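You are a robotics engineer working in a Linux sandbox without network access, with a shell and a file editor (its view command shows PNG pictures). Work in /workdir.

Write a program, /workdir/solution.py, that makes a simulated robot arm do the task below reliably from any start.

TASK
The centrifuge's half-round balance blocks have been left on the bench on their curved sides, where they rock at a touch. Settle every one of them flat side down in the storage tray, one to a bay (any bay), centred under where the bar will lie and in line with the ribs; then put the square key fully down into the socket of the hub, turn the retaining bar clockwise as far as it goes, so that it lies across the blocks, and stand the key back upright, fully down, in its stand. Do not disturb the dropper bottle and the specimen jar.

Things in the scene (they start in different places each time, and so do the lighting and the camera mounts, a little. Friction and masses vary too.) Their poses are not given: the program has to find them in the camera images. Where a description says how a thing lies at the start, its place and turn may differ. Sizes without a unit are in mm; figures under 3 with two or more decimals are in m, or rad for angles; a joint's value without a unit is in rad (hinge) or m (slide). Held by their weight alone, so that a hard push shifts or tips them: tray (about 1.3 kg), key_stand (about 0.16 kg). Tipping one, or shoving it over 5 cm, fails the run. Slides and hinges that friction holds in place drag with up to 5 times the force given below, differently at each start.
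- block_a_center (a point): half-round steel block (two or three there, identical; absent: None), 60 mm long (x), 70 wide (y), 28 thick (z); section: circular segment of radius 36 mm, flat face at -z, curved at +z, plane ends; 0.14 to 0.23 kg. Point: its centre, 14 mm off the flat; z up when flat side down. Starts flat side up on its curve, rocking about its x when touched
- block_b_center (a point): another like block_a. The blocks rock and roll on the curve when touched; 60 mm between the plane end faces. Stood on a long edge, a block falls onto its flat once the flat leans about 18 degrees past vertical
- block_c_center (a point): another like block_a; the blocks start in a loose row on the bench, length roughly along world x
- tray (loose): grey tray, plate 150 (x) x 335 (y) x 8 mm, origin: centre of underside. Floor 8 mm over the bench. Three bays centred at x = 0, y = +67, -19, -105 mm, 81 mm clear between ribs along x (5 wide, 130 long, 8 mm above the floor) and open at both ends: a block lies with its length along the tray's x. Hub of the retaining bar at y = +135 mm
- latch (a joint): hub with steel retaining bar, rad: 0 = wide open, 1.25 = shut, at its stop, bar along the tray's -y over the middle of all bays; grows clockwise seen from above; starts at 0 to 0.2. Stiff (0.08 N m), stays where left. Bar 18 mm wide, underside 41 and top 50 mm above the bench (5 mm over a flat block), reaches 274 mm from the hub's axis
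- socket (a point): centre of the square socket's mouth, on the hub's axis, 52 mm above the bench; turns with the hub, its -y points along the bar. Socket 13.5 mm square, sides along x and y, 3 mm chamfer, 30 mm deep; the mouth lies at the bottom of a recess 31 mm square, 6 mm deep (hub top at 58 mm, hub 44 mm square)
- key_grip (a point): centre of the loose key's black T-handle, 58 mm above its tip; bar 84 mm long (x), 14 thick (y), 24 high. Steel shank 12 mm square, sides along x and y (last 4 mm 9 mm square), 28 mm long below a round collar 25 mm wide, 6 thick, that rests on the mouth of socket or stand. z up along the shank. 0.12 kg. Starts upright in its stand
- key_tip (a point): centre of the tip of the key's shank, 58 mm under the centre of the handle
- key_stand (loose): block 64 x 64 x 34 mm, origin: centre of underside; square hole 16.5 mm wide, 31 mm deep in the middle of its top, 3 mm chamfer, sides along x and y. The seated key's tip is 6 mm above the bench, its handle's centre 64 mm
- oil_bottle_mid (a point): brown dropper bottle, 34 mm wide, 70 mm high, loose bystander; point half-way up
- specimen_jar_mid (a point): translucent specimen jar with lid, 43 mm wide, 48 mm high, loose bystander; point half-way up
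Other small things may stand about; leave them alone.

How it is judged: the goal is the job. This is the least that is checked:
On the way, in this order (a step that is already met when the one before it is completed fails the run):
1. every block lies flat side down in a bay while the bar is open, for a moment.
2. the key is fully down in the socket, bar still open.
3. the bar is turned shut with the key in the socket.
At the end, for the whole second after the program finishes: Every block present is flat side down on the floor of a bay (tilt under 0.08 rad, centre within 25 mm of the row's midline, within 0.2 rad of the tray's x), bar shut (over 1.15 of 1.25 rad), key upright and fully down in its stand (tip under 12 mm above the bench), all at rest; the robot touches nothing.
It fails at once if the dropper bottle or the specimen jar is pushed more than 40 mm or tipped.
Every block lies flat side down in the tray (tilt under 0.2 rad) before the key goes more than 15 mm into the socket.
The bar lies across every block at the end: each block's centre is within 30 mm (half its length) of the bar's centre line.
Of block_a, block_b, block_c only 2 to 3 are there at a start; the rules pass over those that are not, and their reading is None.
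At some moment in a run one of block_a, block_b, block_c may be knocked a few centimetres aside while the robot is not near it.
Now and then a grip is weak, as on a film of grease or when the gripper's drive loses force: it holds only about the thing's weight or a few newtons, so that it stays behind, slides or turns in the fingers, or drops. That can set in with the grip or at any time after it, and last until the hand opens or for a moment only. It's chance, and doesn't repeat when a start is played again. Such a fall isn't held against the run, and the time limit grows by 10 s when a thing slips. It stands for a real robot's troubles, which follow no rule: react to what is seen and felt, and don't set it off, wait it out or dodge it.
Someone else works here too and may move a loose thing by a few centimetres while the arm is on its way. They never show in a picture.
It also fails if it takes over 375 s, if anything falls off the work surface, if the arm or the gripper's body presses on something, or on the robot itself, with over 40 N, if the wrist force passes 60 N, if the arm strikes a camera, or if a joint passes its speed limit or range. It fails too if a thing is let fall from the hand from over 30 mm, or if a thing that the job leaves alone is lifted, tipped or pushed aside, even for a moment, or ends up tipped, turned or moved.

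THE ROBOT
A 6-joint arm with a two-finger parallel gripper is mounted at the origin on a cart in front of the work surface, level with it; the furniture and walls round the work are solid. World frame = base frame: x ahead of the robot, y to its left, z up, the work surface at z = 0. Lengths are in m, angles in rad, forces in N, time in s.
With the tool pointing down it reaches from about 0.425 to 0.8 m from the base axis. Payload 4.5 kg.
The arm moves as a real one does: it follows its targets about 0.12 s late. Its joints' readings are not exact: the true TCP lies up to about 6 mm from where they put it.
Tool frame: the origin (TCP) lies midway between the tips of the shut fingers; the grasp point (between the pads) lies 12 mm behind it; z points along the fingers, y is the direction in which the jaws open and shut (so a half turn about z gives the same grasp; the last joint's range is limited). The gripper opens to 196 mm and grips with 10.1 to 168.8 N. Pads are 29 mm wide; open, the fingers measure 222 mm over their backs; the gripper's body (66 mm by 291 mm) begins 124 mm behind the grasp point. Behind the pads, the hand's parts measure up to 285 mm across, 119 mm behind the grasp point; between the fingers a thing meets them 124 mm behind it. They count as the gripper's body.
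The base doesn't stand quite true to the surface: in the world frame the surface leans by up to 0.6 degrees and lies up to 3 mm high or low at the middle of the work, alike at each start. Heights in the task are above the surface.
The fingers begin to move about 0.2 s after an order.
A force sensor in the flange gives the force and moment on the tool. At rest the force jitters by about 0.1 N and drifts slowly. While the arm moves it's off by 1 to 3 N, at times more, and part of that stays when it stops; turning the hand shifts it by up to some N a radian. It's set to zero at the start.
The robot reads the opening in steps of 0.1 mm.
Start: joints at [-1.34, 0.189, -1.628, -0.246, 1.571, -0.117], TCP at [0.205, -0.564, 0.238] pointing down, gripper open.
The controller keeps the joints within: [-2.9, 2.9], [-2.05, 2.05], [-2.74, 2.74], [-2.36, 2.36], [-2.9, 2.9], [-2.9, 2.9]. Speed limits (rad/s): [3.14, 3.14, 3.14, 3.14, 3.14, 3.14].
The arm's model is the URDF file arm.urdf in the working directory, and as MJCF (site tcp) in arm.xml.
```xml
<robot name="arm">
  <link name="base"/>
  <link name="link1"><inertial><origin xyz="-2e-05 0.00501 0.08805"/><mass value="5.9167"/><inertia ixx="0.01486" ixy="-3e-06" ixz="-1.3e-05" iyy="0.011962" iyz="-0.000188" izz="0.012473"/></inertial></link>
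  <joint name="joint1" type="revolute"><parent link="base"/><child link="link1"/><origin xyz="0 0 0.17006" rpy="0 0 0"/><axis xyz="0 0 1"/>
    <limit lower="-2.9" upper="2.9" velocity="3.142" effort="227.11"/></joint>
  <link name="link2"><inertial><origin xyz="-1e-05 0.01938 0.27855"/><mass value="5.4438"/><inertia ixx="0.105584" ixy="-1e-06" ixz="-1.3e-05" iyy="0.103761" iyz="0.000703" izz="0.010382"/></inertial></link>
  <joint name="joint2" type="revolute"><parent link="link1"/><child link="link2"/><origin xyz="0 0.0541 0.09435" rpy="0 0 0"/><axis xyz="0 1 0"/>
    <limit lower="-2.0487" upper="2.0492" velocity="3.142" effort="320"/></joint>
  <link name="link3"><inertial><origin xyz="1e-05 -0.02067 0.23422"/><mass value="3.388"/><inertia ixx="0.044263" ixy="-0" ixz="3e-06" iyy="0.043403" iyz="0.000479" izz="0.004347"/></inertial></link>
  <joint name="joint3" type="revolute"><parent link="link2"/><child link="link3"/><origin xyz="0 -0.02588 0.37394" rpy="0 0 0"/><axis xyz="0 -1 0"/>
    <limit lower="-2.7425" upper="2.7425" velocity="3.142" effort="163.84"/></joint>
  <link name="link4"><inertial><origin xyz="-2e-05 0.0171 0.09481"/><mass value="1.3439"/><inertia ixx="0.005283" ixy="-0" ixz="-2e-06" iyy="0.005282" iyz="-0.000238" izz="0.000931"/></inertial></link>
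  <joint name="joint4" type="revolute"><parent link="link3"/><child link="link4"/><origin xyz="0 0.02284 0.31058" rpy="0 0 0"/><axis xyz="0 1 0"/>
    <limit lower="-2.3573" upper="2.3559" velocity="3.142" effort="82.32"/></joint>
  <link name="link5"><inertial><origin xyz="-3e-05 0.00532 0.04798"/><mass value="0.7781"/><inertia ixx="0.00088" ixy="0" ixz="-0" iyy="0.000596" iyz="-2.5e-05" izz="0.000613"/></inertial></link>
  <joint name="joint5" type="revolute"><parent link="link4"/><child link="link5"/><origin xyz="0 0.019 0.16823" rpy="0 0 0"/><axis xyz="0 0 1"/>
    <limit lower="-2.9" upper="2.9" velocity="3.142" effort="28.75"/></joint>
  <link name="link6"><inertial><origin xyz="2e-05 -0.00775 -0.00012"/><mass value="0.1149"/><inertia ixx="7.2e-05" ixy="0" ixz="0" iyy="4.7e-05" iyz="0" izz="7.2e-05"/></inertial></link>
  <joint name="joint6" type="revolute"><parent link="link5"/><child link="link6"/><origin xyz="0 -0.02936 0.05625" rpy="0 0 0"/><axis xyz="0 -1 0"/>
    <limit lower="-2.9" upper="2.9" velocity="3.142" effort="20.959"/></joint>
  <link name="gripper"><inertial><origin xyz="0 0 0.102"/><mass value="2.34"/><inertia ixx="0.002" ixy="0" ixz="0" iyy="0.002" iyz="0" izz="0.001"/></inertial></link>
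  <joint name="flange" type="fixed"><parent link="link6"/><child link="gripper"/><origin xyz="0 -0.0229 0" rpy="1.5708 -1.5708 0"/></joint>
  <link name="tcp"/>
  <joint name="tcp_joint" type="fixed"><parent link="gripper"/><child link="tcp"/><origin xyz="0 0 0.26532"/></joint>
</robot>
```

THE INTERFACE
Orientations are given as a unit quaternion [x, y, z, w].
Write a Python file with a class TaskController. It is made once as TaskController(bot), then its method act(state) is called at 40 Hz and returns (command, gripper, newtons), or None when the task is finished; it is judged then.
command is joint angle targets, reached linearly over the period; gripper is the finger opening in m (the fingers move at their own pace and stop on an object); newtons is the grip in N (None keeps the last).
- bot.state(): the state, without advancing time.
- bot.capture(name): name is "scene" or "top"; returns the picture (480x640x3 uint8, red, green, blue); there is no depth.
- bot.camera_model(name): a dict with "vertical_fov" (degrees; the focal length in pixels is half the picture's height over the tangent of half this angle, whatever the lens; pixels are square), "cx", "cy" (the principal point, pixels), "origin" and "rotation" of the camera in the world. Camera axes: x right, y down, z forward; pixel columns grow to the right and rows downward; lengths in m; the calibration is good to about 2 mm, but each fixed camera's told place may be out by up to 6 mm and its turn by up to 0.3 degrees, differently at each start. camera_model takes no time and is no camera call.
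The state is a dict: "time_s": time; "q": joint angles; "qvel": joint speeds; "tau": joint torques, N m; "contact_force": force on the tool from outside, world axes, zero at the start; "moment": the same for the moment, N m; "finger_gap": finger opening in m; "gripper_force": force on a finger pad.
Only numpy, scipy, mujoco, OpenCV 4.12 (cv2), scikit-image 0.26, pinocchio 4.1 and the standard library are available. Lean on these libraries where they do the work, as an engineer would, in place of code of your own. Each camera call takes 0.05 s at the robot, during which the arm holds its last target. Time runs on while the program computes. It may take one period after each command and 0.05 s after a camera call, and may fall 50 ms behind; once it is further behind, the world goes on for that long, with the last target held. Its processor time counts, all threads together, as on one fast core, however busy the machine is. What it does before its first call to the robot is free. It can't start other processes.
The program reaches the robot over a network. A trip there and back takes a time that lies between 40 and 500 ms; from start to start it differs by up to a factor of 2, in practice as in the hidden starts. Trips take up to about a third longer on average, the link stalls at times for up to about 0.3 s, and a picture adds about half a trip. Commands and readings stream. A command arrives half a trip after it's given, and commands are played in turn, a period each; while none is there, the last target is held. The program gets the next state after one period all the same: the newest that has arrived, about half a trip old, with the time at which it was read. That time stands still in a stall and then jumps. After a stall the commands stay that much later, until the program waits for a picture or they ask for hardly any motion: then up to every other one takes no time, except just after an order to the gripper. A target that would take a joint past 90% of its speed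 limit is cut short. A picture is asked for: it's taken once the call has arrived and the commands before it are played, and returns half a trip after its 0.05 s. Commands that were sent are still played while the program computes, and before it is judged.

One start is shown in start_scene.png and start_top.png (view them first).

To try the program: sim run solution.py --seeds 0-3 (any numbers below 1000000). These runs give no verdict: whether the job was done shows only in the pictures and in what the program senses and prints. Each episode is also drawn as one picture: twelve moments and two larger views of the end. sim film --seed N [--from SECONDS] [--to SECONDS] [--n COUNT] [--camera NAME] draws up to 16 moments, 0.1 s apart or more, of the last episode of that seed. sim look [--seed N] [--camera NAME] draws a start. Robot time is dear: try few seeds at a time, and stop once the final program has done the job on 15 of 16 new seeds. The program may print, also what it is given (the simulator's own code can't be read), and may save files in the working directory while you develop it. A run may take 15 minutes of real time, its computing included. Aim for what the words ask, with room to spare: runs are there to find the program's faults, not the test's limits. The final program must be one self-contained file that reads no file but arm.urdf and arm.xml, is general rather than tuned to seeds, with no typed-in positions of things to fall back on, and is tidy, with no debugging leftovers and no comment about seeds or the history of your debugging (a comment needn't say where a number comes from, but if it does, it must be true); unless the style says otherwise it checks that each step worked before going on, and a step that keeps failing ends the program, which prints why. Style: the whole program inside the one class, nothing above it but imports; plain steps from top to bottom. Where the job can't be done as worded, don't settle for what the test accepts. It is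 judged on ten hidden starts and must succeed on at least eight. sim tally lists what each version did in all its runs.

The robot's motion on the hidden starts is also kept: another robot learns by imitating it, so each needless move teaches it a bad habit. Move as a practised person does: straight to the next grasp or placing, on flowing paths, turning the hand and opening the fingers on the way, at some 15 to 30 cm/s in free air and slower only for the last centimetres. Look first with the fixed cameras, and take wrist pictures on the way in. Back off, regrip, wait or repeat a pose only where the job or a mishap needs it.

```bash
cd /workdir; ls -la; cat arm.xml; sim --help; nproc
```

View /workdir/start_scene.png

View /workdir/start_top.png

```text
total 912
drwxr-xr-x  3 agent agent   4096 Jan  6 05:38 .
drwxr-xr-x 23 root  root    4096 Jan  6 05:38 ..
-rw-r--r--  1 agent agent   3059 Jan  1  1970 arm.urdf
-rw-r--r--  1 agent agent   2099 Jan  1  1970 arm.xml
drwxr-xr-x  2 agent agent   4096 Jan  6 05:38 pics
-rw-r--r--  1 agent agent 434095 Jan  1  1970 start_scene.png
-rw-r--r--  1 agent agent 476778 Jan  1  1970 start_top.png
<mujoco model="arm">
  <compiler angle="radian" eulerseq="XYZ"/>
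  <worldbody>
    <body name="link1" pos="0 0 0.17006" euler="0 0 0">
      <joint name="joint1" axis="0 0 1" range="-2.9 2.9" armature="1.38"/>
      <inertial pos="-2e-05 0.00501 0.08805" mass="5.9167" fullinertia="0.01486 0.011962 0.012473 -3e-06 -1.3e-05 -0.000188"/>
      <body name="link2" pos="0 0.0541 0.09435" euler="0 0 0">
        <joint name="joint2" axis="0 1 0" range="-2.0487 2.0492" armature="2.33"/>
        <inertial pos="-1e-05 0.01938 0.27855" mass="5.4438" fullinertia="0.105584 0.103761 0.010382 -1e-06 -1.3e-05 0.000703"/>
        <body name="link3" pos="0 -0.02588 0.37394" euler="0 0 0">
          <joint name="joint3" axis="0 -1 0" range="-2.7425 2.7425" armature="0.855"/>
          <inertial pos="1e-05 -0.02067 0.23422" mass="3.388" fullinertia="0.044263 0.043403 0.004347 -0 3e-06 0.000479"/>
          <body name="link4" pos="0 0.02284 0.31058" euler="0 0 0">
            <joint name="joint4" axis="0 1 0" range="-2.3573 2.3559" armature="0.515"/>
            <inertial pos="-2e-05 0.0171 0.09481" mass="1.3439" fullinertia="0.005283 0.005282 0.000931 -0 -2e-06 -0.000238"/>
            <body name="link5" pos="0 0.019 0.16823" euler="0 0 0">
              <joint name="joint5" axis="0 0 1" range="-2.9 2.9" armature="0.165"/>
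              <inertial pos="-3e-05 0.00532 0.04798" mass="0.7781" fullinertia="0.00088 0.000596 0.000613 0 -0 -2.5e-05"/>
              <body name="link6" pos="0 -0.02936 0.05625" euler="0 0 0">
                <joint name="joint6" axis="0 -1 0" range="-2.9 2.9" armature="0.117"/>
                <inertial pos="2e-05 -0.00775 -0.00012" mass="0.1149" fullinertia="7.2e-05 4.7e-05 7.2e-05 0 0 0"/>
                <body name="gripper" pos="0 -0.0229 0" euler="1.5708 -1.5708 0">
                  <inertial pos="0 0 0.102" mass="2.34" diaginertia="0.002 0.002 0.001"/>
                  <site name="tcp" pos="0 0 0.26532"/>
                </body>
              </body>
            </body>
          </body>
        </body>
      </body>
    </body>
  </worldbody>
</mujoco>usage: sim [-h] {run,look,film,tally} ...

positional arguments:
  {run,look,film,tally}

options:
  -h, --help            show this help message and exit
4
```

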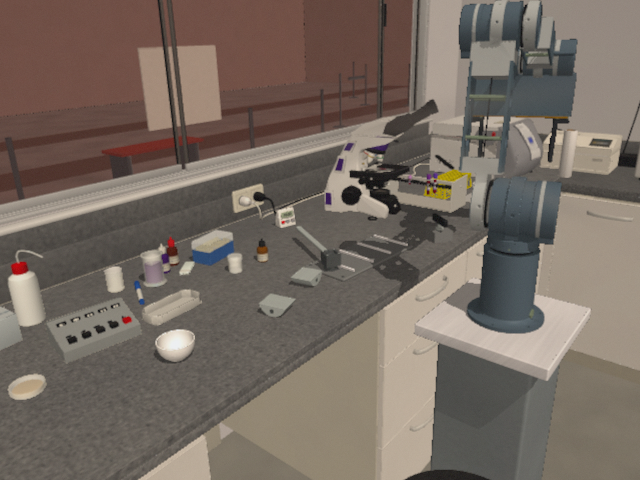

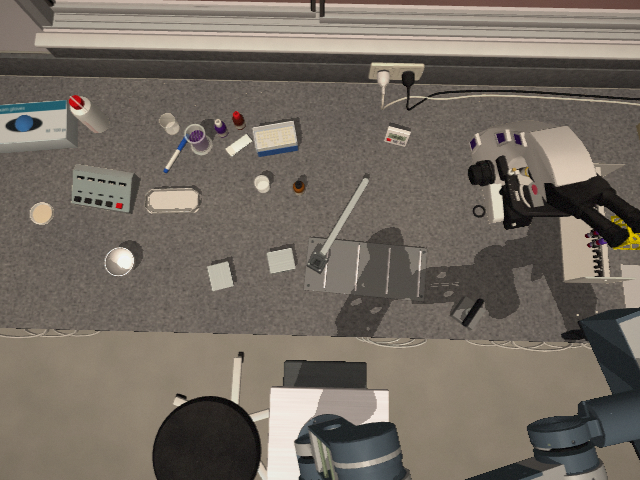

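```bash
cd /workdir; for c in run look film tally; do sim $c -h; done; ls pics; which sim; python3 -V; sim tally
```

```text
usage: sim run [-h] [--seeds SEEDS] [--film] program

positional arguments:
  program

options:
  -h, --help     show this help message and exit
  --seeds SEEDS
  --film
usage: sim look [-h] [--seed SEED] [--camera CAMERA]

options:
  -h, --help       show this help message and exit
  --seed SEED
  --camera CAMERA
usage: sim film [-h] [--seed SEED] [--from START] [--to STOP] [--n N]
                [--camera CAMERA]

options:
  -h, --help       show this help message and exit
  --seed SEED
  --from START
  --to STOP
  --n N
  --camera CAMERA
usage: sim tally [-h] [program]

positional arguments:
  program

options:
  -h, --help  show this help message and exit
/bin/sim
Python 3.13.15
no runs yet
```

```bash
cd /workdir; sim look --seed 1; sim look --seed 1 --camera top; sim look --seed 2 --camera scene; sim look --seed 2 --camera wrist; ls -la pics
cat > probe.py <<'E'
import numpy as np, cv2, pickle, time, os
class TaskController:
    def __init__(s,bot):
        s.bot=bot; s.n=0
        st=bot.state(); print(st)
        d={}
        for c in ('scene','top'):
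            d[c]=bot.capture(c); d[c+'_m']=bot.camera_model(c); print(c,d[c+'_m'], bot.state()['time_s'])
        d['st']=st
        os.makedirs('data',exist_ok=True)
        i=len(os.listdir('data'))
        pickle.dump(d,open('data/p%02d_%d.pkl'%(i,os.getpid()),'wb'))
    def act(s,st):
        return None
E
time sim run probe.py --seeds 0; ls data pics
```

```text
picture: /workdir/pics/look_1.png
picture: /workdir/pics/look_2.png
picture: /workdir/pics/look_3.png
total 1348
drwxr-xr-x 2 agent agent   4096 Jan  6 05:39 .
drwxr-xr-x 3 agent agent   4096 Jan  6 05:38 ..
-rw-r--r-- 1 agent agent 438887 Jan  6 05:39 look_1.png
-rw-r--r-- 1 agent agent 481044 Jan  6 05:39 look_2.png
-rw-r--r-- 1 agent agent 444052 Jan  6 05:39 look_3.png
seed 0: ran (1.91 s)
  peaks (forces smoothed over 0.04 s; joint_speed as a share of its limit): {'wrist_N': 0.03, 'joint_speed': 0.0}
  printed:
    {'time_s': 0.0, 'q': array([-1.33999935,  0.18928072, -1.62876936, -0.24562079,  1.57080117,
           -0.11700425]), 'qvel': array([ 0.00176502, -0.00113202, -0.00359096, -0.00135797, -0.00312589,
           -0.00018513]), 'tau': array([-1.71958166e-01, -3.72333052e+01,  2.92899209e+01, -8.24628906e+00,
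           -1.57857874e-02,  1.10336879e-02]), 'contact_force': array([0., 0., 0.]), 'moment': array([-6.61931944e-05, -9.31359392e-04,  5.63388982e-04]), 'gripper_force': 0.0, 'finger_gap': 0.196444}
    scene {'vertical_fov': 48.76268538558905, 'cx': 311.10382881858686, 'cy': 235.13859426170131, 'origin': array([-0.35508336,  1.11480348,  0.58522418]), 'rotation': array([-0.26101229,  0.77862698, -0.53493047,  0.19865046])} 0.1917
    top {'vertical_fov': 52.260778744002934, 'cx': 316.29675353028694, 'cy': 236.50768465831277, 'origin': array([0.30960883, 0.05124958, 1.35952187]), 'rotation': array([ 0.70467255, -0.70288558,  0.06829047, -0.06873761])} 0.5167
1 run
data:
p00_969.pkl

pics:
look_1.png
look_2.png
look_3.png
refused: cameras: scene, top

real	0m3.588s
user	0m0.019s
sys	0m0.007s
```

View /workdir/pics/look_1.png

View /workdir/pics/look_2.png

View /workdir/pics/look_3.png

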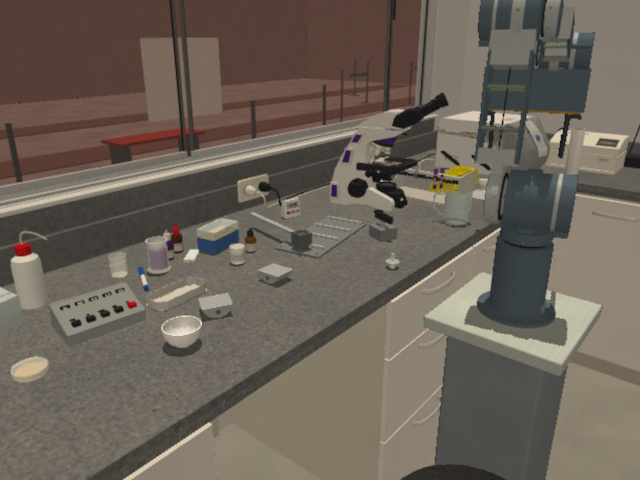

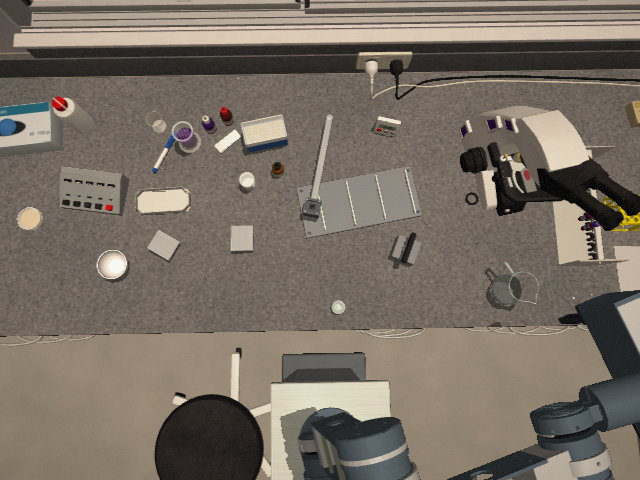

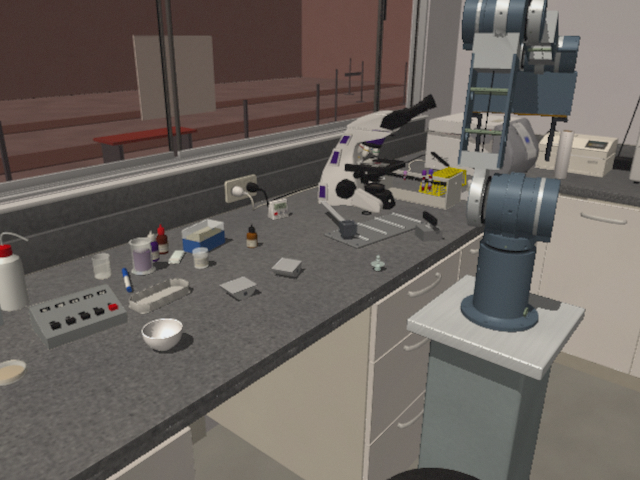

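```bash
cd /workdir; cat > probe.py <<'E'
import numpy as np, cv2, pickle, time, os
class TaskController:
    def __init__(s,bot):
        s.bot=bot; s.n=0
        st=bot.state()
        d={}
        for c in ('scene','top'):
            d[c]=bot.capture(c); d[c+'_m']=bot.camera_model(c)
        d['top2']=bot.capture('top')
        d['st']=st
        f='data/t%d.pkl'%int(abs(d['top_m']['cx'])*1e5)
        pickle.dump(d,open(f,'wb')); print('FILE',f, bot.state()['time_s'], np.round(d['top_m']['origin'],3), round(d['top_m']['vertical_fov'],2), np.round(d['scene_m']['origin'],3))
    def act(s,st):
        return None
E
rm data/*; sim run probe.py --seeds 0-19 > log.txt; grep -E "seed|FILE" log.txt | paste - - | awk '{gsub(":","",$2); print; system("mv " $7 " data/s" $2 ".pkl")}'; ls data
```

```text
seed 0 ran (2.23 s) FILE data/t31629675.pkl 0.85 [0.31 0.051 1.36 ] 52.26 [-0.355 1.115 0.585]
seed 1 ran (2.24 s) FILE data/t31629675.pkl 0.8667 [0.309 0.041 1.355] 52.26 [-0.339 1.133 0.588]
seed 2 ran (2.62 s) FILE data/t31629675.pkl 1.2 [0.296 0.033 1.384] 52.26 [-0.36 1.114 0.594]
seed 3 ran (2.43 s) FILE data/t31629675.pkl 1.025 [0.311 0.033 1.379] 52.26 [-0.35 1.126 0.598]
seed 4 ran (2.13 s) FILE data/t31629675.pkl 0.7667 [0.312 0.039 1.352] 52.26 [-0.344 1.137 0.61 ]
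seed 5 ran (2.65 s) FILE data/t31629675.pkl 1.225 [0.286 0.039 1.382] 52.26 [-0.348 1.142 0.587]
seed 6 ran (2.71 s) FILE data/t31629675.pkl 1.2917 [0.294 0.02 1.382] 52.26 [-0.337 1.143 0.611]
seed 7 ran (2.09 s) FILE data/t31629675.pkl 0.7 [0.311 0.05 1.352] 52.26 [-0.369 1.121 0.582]
seed 8 ran (2.4 s) FILE data/t31629675.pkl 1.0083 [0.285 0.045 1.373] 52.26 [-0.37 1.134 0.605]
seed 9 ran (2.05 s) FILE data/t31629675.pkl 0.6833 [0.284 0.034 1.379] 52.26 [-0.359 1.147 0.586]
seed 10 ran (2.22 s) FILE data/t31629675.pkl 0.8417 [0.298 0.035 1.385] 52.26 [-0.368 1.136 0.584]
seed 11 ran (2.53 s) FILE data/t31629675.pkl 1.1167 [0.287 0.037 1.353] 52.26 [-0.368 1.138 0.606]
seed 12 ran (2.21 s) FILE data/t31629675.pkl 0.825 [0.29 0.031 1.384] 52.26 [-0.339 1.13 0.601]
seed 13 ran (2.09 s) FILE data/t31629675.pkl 0.7167 [0.31 0.025 1.362] 52.26 [-0.351 1.133 0.587]
seed 14 ran (2.36 s) FILE data/t31629675.pkl 0.9667 [0.286 0.035 1.353] 52.26 [-0.349 1.13 0.584]
seed 15 ran (2.03 s) FILE data/t31629675.pkl 0.675 [0.29 0.023 1.352] 52.26 [-0.374 1.128 0.582]
seed 16 ran (2.18 s) FILE data/t31629675.pkl 0.8 [0.283 0.034 1.384] 52.26 [-0.359 1.11 0.602]
seed 17 ran (2.4 s) FILE data/t31629675.pkl 1.0 [0.307 0.047 1.351] 52.26 [-0.347 1.122 0.59 ]
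seed 18 ran (2.38 s) FILE data/t31629675.pkl 0.975 [0.28 0.027 1.378] 52.26 [-0.348 1.127 0.605]
seed 19 ran (2.57 s) FILE data/t31629675.pkl 1.1167 [0.291 0.03 1.381] 52.26 [-0.351 1.11 0.601]
s0.pkl
mv: cannot stat 'data/t31629675.pkl': No such file or directory
mv: cannot stat 'data/t31629675.pkl': No such file or directory
mv: cannot stat 'data/t31629675.pkl': No such file or directory
mv: cannot stat 'data/t31629675.pkl': No such file or directory
mv: cannot stat 'data/t31629675.pkl': No such file or directory
mv: cannot stat 'data/t31629675.pkl': No such file or directory
mv: cannot stat 'data/t31629675.pkl': No such file or directory
mv: cannot stat 'data/t31629675.pkl': No such file or directory
mv: cannot stat 'data/t31629675.pkl': No such file or directory
mv: cannot stat 'data/t31629675.pkl': No such file or directory
mv: cannot stat 'data/t31629675.pkl': No such file or directory
mv: cannot stat 'data/t31629675.pkl': No such file or directory
mv: cannot stat 'data/t31629675.pkl': No such file or directory
mv: cannot stat 'data/t31629675.pkl': No such file or directory
mv: cannot stat 'data/t31629675.pkl': No such file or directory
mv: cannot stat 'data/t31629675.pkl': No such file or directory
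mv: cannot stat 'data/t31629675.pkl': No such file or directory
mv: cannot stat 'data/t31629675.pkl': No such file or directory
mv: cannot stat 'data/t31629675.pkl': No such file or directory
```

```bash
cd /workdir; sed -i "s/abs(d\['top_m'\]\['cx'\])\*1e5/d['top_m']['origin'][0]*1e8/" probe.py; rm data/*; sim run probe.py --seeds 0-15 > log.txt; grep -E "seed|FILE" log.txt | paste - - | awk '{gsub(":","",$2); system("mv " $7 " data/s" $2 ".pkl")}'; ls data
cat > lib.py <<'E'
import numpy as np, cv2, pickle
from scipy.spatial.transform import Rotation as R
def load(i): return pickle.load(open(f'data/s{i}.pkl','rb'))
def proj(m,P):
    f=240/np.tan(np.radians(m['vertical_fov'])/2)
    c=(np.asarray(P)-m['origin'])@R.from_quat(m['rotation']).as_matrix()
    return np.stack([m['cx']+f*c[...,0]/c[...,2],m['cy']+f*c[...,1]/c[...,2]],-1)
def ortho(img,m,z,x0=.3,x1=.9,y0=-.55,y1=.65,res=.001):
    X,Y=np.meshgrid(np.arange(x1,x0,-res),np.arange(y1,y0,-res),indexing='ij')
    uv=proj(m,np.stack([X,Y,0*X+z],-1)).astype(np.float32)
    return cv2.remap(img,uv[...,0],uv[...,1],cv2.INTER_CUBIC)
E
python3 -c "
from lib import *
for k in range(2):
  ims=[ortho(load(i)['top'],load(i)['top_m'],0.0,res=.0015) for i in range(8*k,8*k+8)]
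  cv2.imwrite(f'o{k}.png',np.vstack([np.hstack(ims[j:j+2]) for j in range(0,8,2)])[...,::-1])
"
```

View /workdir/o0.png

View /workdir/o1.png

```text
s0.pkl
s1.pkl
s10.pkl
s11.pkl
s12.pkl
s13.pkl
s14.pkl
s15.pkl
s2.pkl
s3.pkl
s4.pkl
s5.pkl
s6.pkl
s7.pkl
s8.pkl
s9.pkl
```

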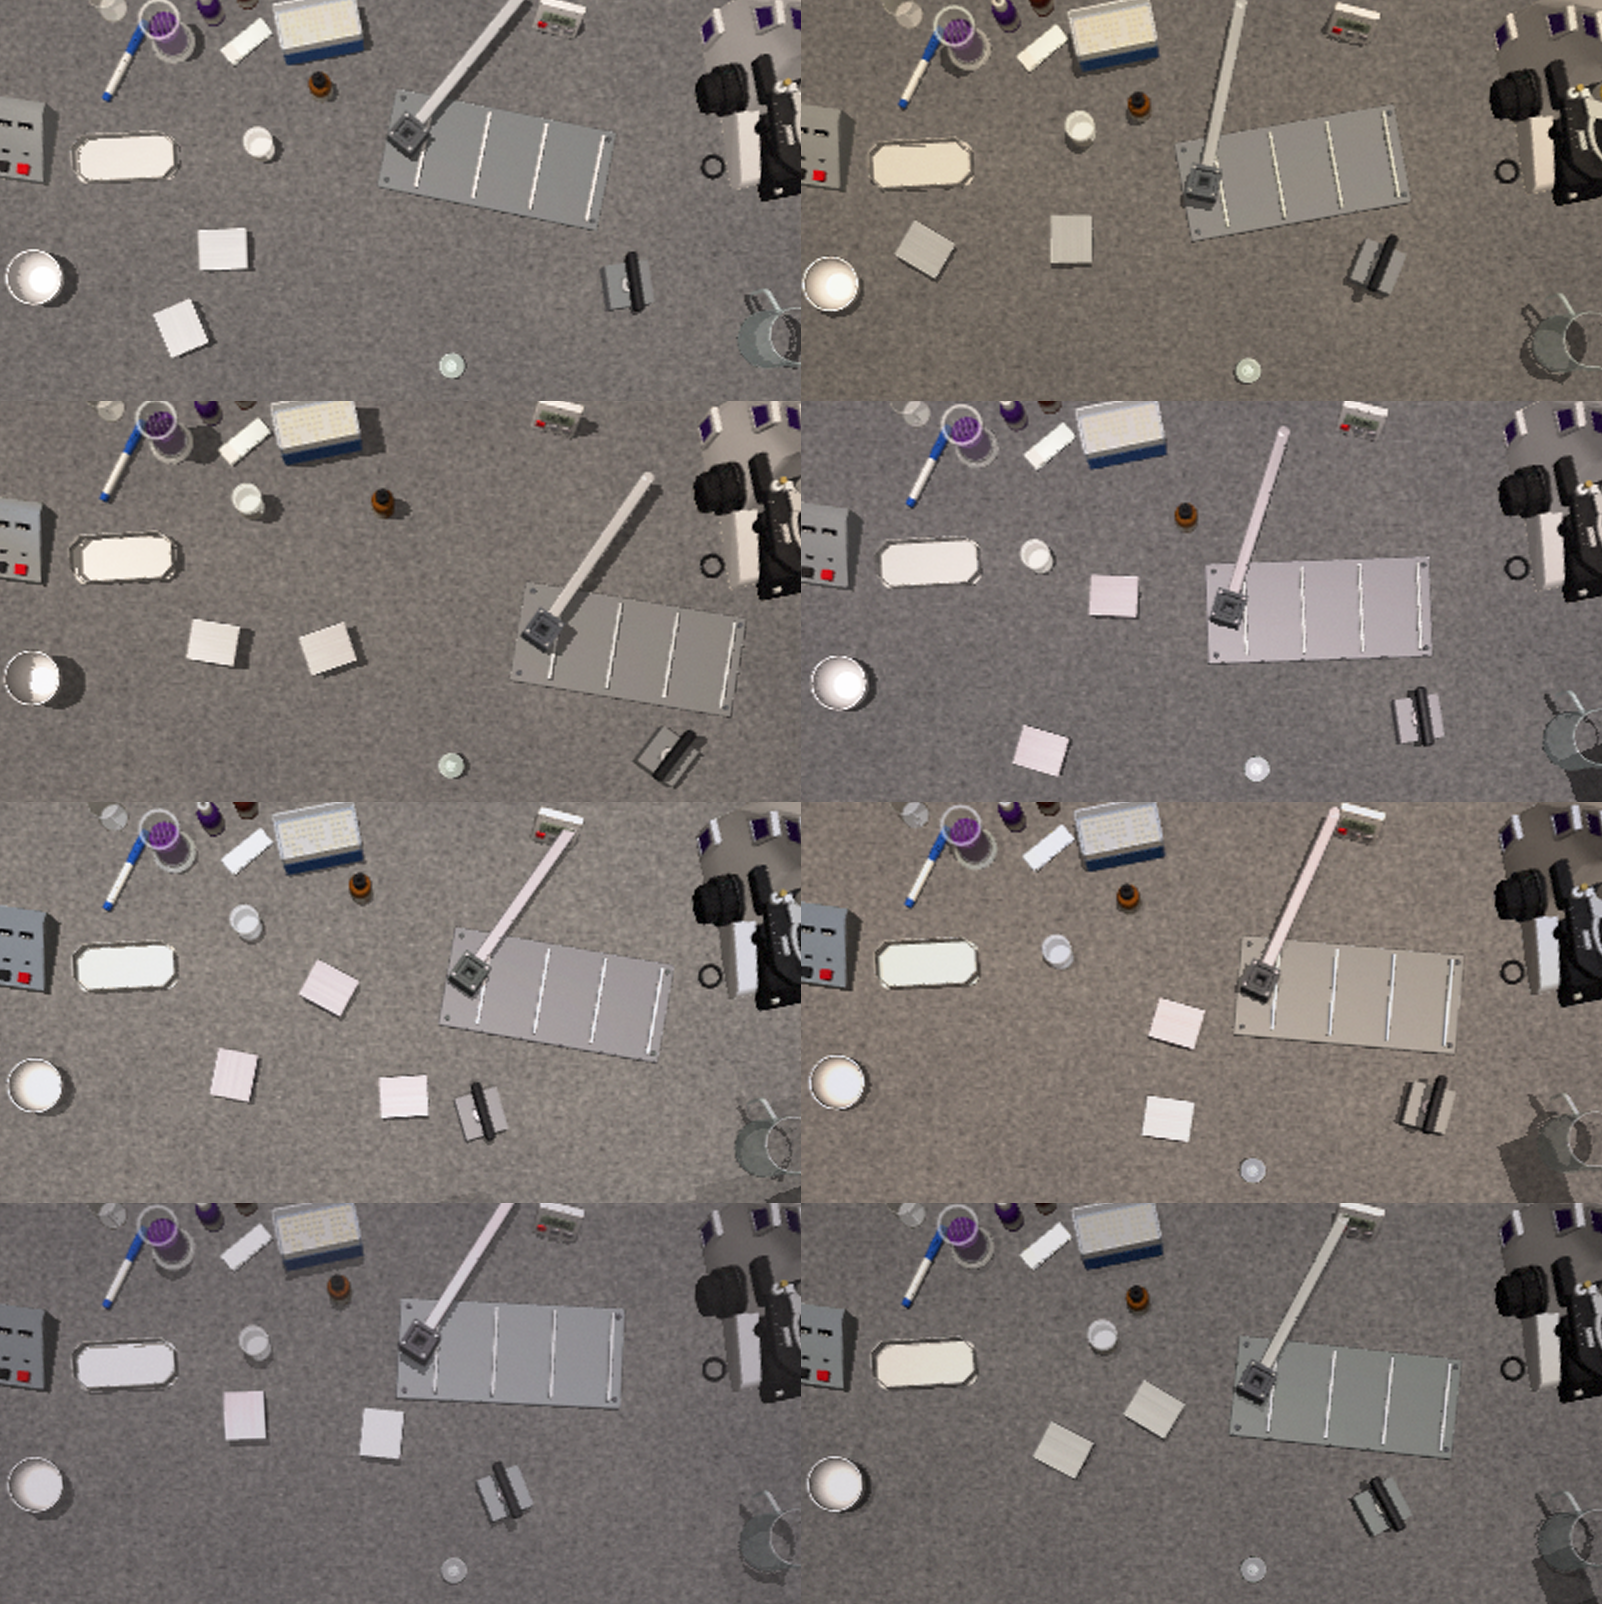

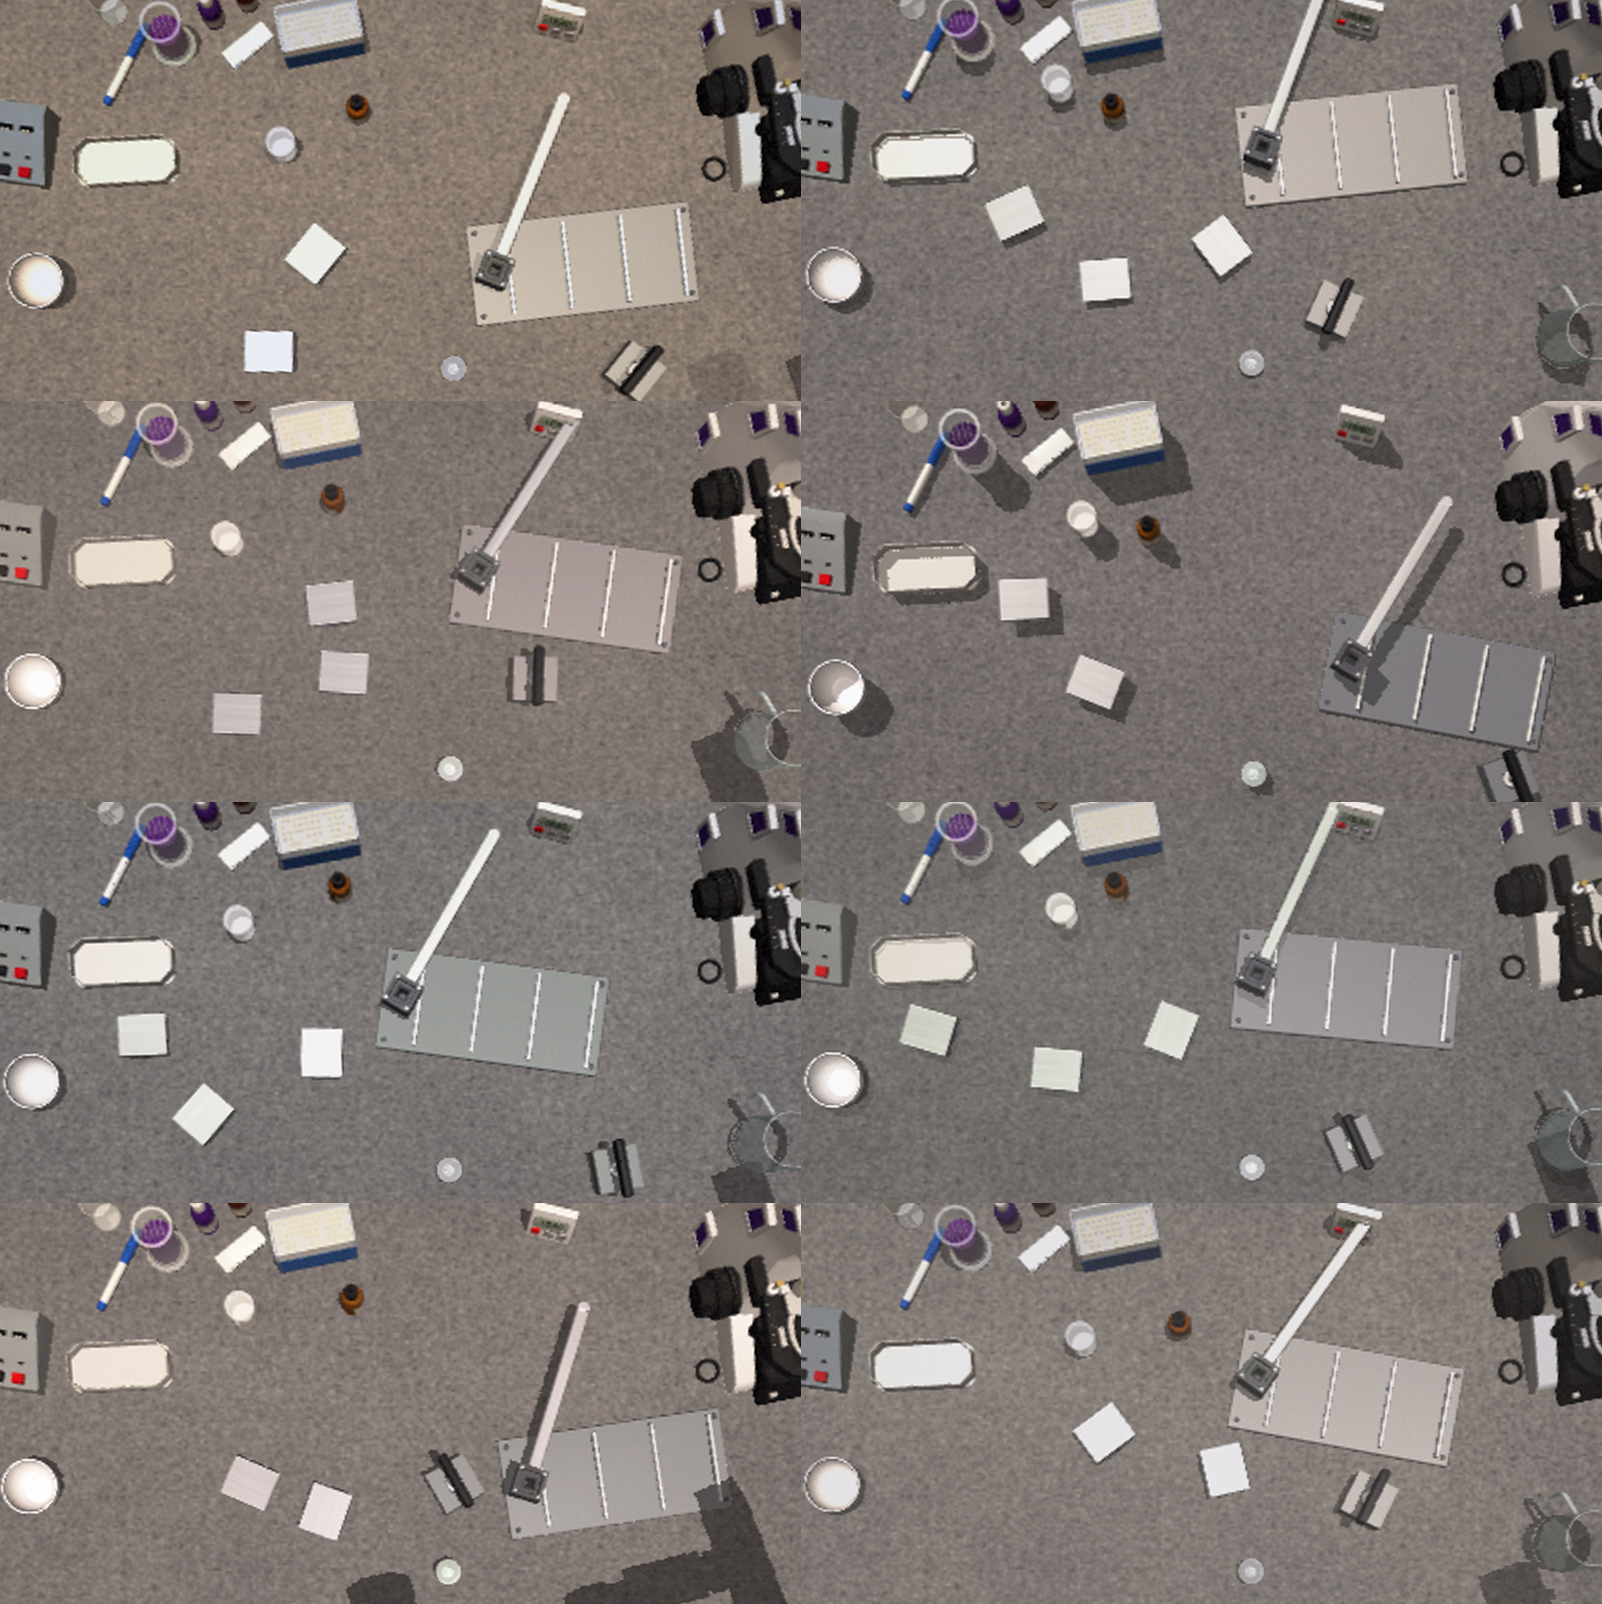

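```bash
cd /workdir; cat > kin.py <<'E'
import numpy as np, mujoco
from scipy.spatial.transform import Rotation as R
m=mujoco.MjModel.from_xml_path('arm.xml'); d=mujoco.MjData(m)
LIM=np.array([2.9,2.05,2.74,2.36,2.9,2.9])
def fk(q):
    d.qpos[:]=q; mujoco.mj_kinematics(m,d); return d.site_xpos[0].copy(), d.site_xmat[0].reshape(3,3).copy()
def ik(p,Rm,q):
    q=q.copy(); J=np.zeros((6,6))
    for i in range(60):
        a,b=fk(q); e=np.r_[p-a,R.from_matrix(Rm@b.T).as_rotvec()]
        if np.abs(e).max()<1e-5: return q
        mujoco.mj_comPos(m,d); mujoco.mj_jacSite(m,d,J[:3],J[3:],0)
        s=np.linalg.solve(J.T@J+1e-4*np.eye(6),J.T@e); q+=s*min(1,.4/np.abs(s).max())
    return None
def hand(az,t):
    # hand body leans towards azimuth az by t
    z=-np.array([np.cos(az)*np.sin(t),np.sin(az)*np.sin(t),np.cos(t)]); y=np.array([np.sin(az),-np.cos(az),0]); return np.c_[np.cross(y,z),y,z]
if __name__=='__main__':
  q0=np.array([-1.34, 0.189, -1.628, -0.246, 1.571, -0.117]); print(fk(q0)); print(d.xpos)
  for r in (.42,.48,.54,.6,.66,.72):
    out=[]
    for az in range(0,360,15):
        q=q0.copy(); q[0]=0; best=-1
        for t in range(0,85,5):
            Rm=hand(np.radians(az),np.radians(t)); q=ik(np.array([r,0,.025])+.012*Rm[:,2],Rm,q)
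            if q is None or (np.abs(q)[:5]>LIM[:5]-.05).any() or d.xpos[4:7,2].min()<.11 or np.sin(q[4])<.15: break
            best=t
        out.append(best)
    print(r,' '.join('%3d'%o for o in out))
  print('    ',' '.join('%3d'%o for o in range(0,360,15)))
E
python3 kin.py
cat > e1.py <<'E'
import numpy as np, cv2, pickle, mujoco
from scipy.spatial.transform import Rotation as R
exec(open('kin.py').read().split("if __name__")[0])
class TaskController:
    def __init__(s,bot):
        s.bot=bot; s.q=bot.state()['q'].copy(); s.g=.196; s.gen=s.run(); s.log=[]; s.pics=[]
    def act(s,st):
        s.st=st; s.log.append((st,s.q.copy(),s.g))
        try: next(s.gen)
        except StopIteration:
            pickle.dump((s.log,s.pics),open('e1.pkl','wb')); return None
        return s.q,s.g,20
    def mj(s,q,T):
        q0=s.q.copy()
        for u in np.linspace(0,1,int(T*40)+1)[1:]:
            s.q=q0+(q-q0)*(10*u**3-15*u**4+6*u**5); yield
    def wait(s,T):
        for _ in range(int(T*40)): yield
    def snap(s):
        yield from s.wait(.5)
        s.pics.append((s.st,[(s.bot.capture(c),s.bot.camera_model(c)) for c in('scene','top')]))
    def run(s):
        q=s.q.copy(); q[0]=0
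        q=ik(np.array([.5,.1,.15]),hand(np.pi*1.2,0),q); print(q)
        yield from s.mj(q,3); yield from s.snap()
        s.g=.08; yield from s.wait(1.5); yield from s.snap()
        q=ik(np.array([.5,.1,.15]),hand(np.pi/2,1.1),q); print(q)
        yield from s.mj(q,2.5); yield from s.snap()
        q=q.copy(); q[5]+=-np.sign(q[5])*np.pi/2
        q=ik(np.array([.5,.1,.2]),fk(q)[1],q)
        yield from s.mj(q,2); yield from s.snap()
        s.g=0
        q=ik(np.array([.44,.1,.06]),hand(np.pi,0),q); print(q)
        yield from s.mj(q,2.5); yield from s.snap()
        p=np.array([.44,.1,.06]); 
        yield from s.mj(ik(p-[0,0,.048],hand(np.pi,0),q),1); yield from s.wait(.6)
        p[2]=.012; f0=s.st['contact_force'].copy()
        while s.st['contact_force'][2]-f0[2]<12 and p[2]>-.015:
            p[2]-=.004/40; s.q=ik(p,hand(np.pi,0),s.q); yield
        yield from s.wait(1)
        yield from s.mj(q,1); yield from s.wait(.5)
E
sim run e1.py --seeds 0
```

```text
(array([ 0.20457642, -0.56404262,  0.23836963]), array([[ 3.40823447e-01, -9.40127307e-01,  1.55135180e-04],
       [-9.40127303e-01, -3.40823405e-01,  2.46115443e-04],
       [-1.78506148e-04, -2.29728731e-04, -9.99999958e-01]]))
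[[ 0.          0.          0.        ]
 [ 0.          0.          0.17006   ]
 [ 0.05266551  0.01237553  0.26441   ]
 [ 0.04354268 -0.06193641  0.6316911 ]
 [ 0.1346807  -0.34993922  0.55599534]
 [ 0.19165999 -0.50936221  0.55596108]
 [ 0.20453179 -0.56411353  0.52658962]
 [ 0.20453526 -0.56410792  0.50368962]]
0.42  70  70  70  70  70  70  70  70  10   5   5   5   5   5   5   5  10  70  70  70  70  70  70  70
0.48  65  70  70  70  70  70  70  70  65  25  20  15  15  15  20  25  70  70  70  70  70  70  70  65
0.54  55  55  60  70  70  70  70  70  60  35  25  25  25  25  30  50  70  70  70  70  70  65  60  55
0.6  45  45  50  60  70  70  70  70  55  45  35  30  30  30  35  55  70  70  70  70  65  55  50  45
0.66  35  35  40  50  60  70  70  70  55  45  40  35  35  35  45  55  70  70  70  70  55  45  40  35
0.72  25  30  30  35  45  65  70  70  55  45  40  40  40  40  45  50  70  70  70  60  45  35  30  25
       0  15  30  45  60  75  90 105 120 135 150 165 180 195 210 225 240 255 270 285 300 315 330 345
seed 0: stopped at 22.56 s: the force at the wrist passed 60 N (22.56 s)
  peaks (forces smoothed over 0.04 s; joint_speed as a share of its limit): {'wrist_N': 60.32, 'joint_speed': 0.53}
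  printed:
    [ 0.05956002  0.05562016 -2.09512208 -0.57994397  1.57079946  2.57283044]
    [ 0.54223799  0.52682674 -1.4892448   0.34703218  0.70227931  5.63783259]
    [ 0.06757784  0.12844976 -2.42092849 -0.97858279  1.57080024  3.2091667 ]
seed 0 drawn, picture: /workdir/pics/film_38_0.png
1 run
```

View /workdir/pics/film_38_0.png

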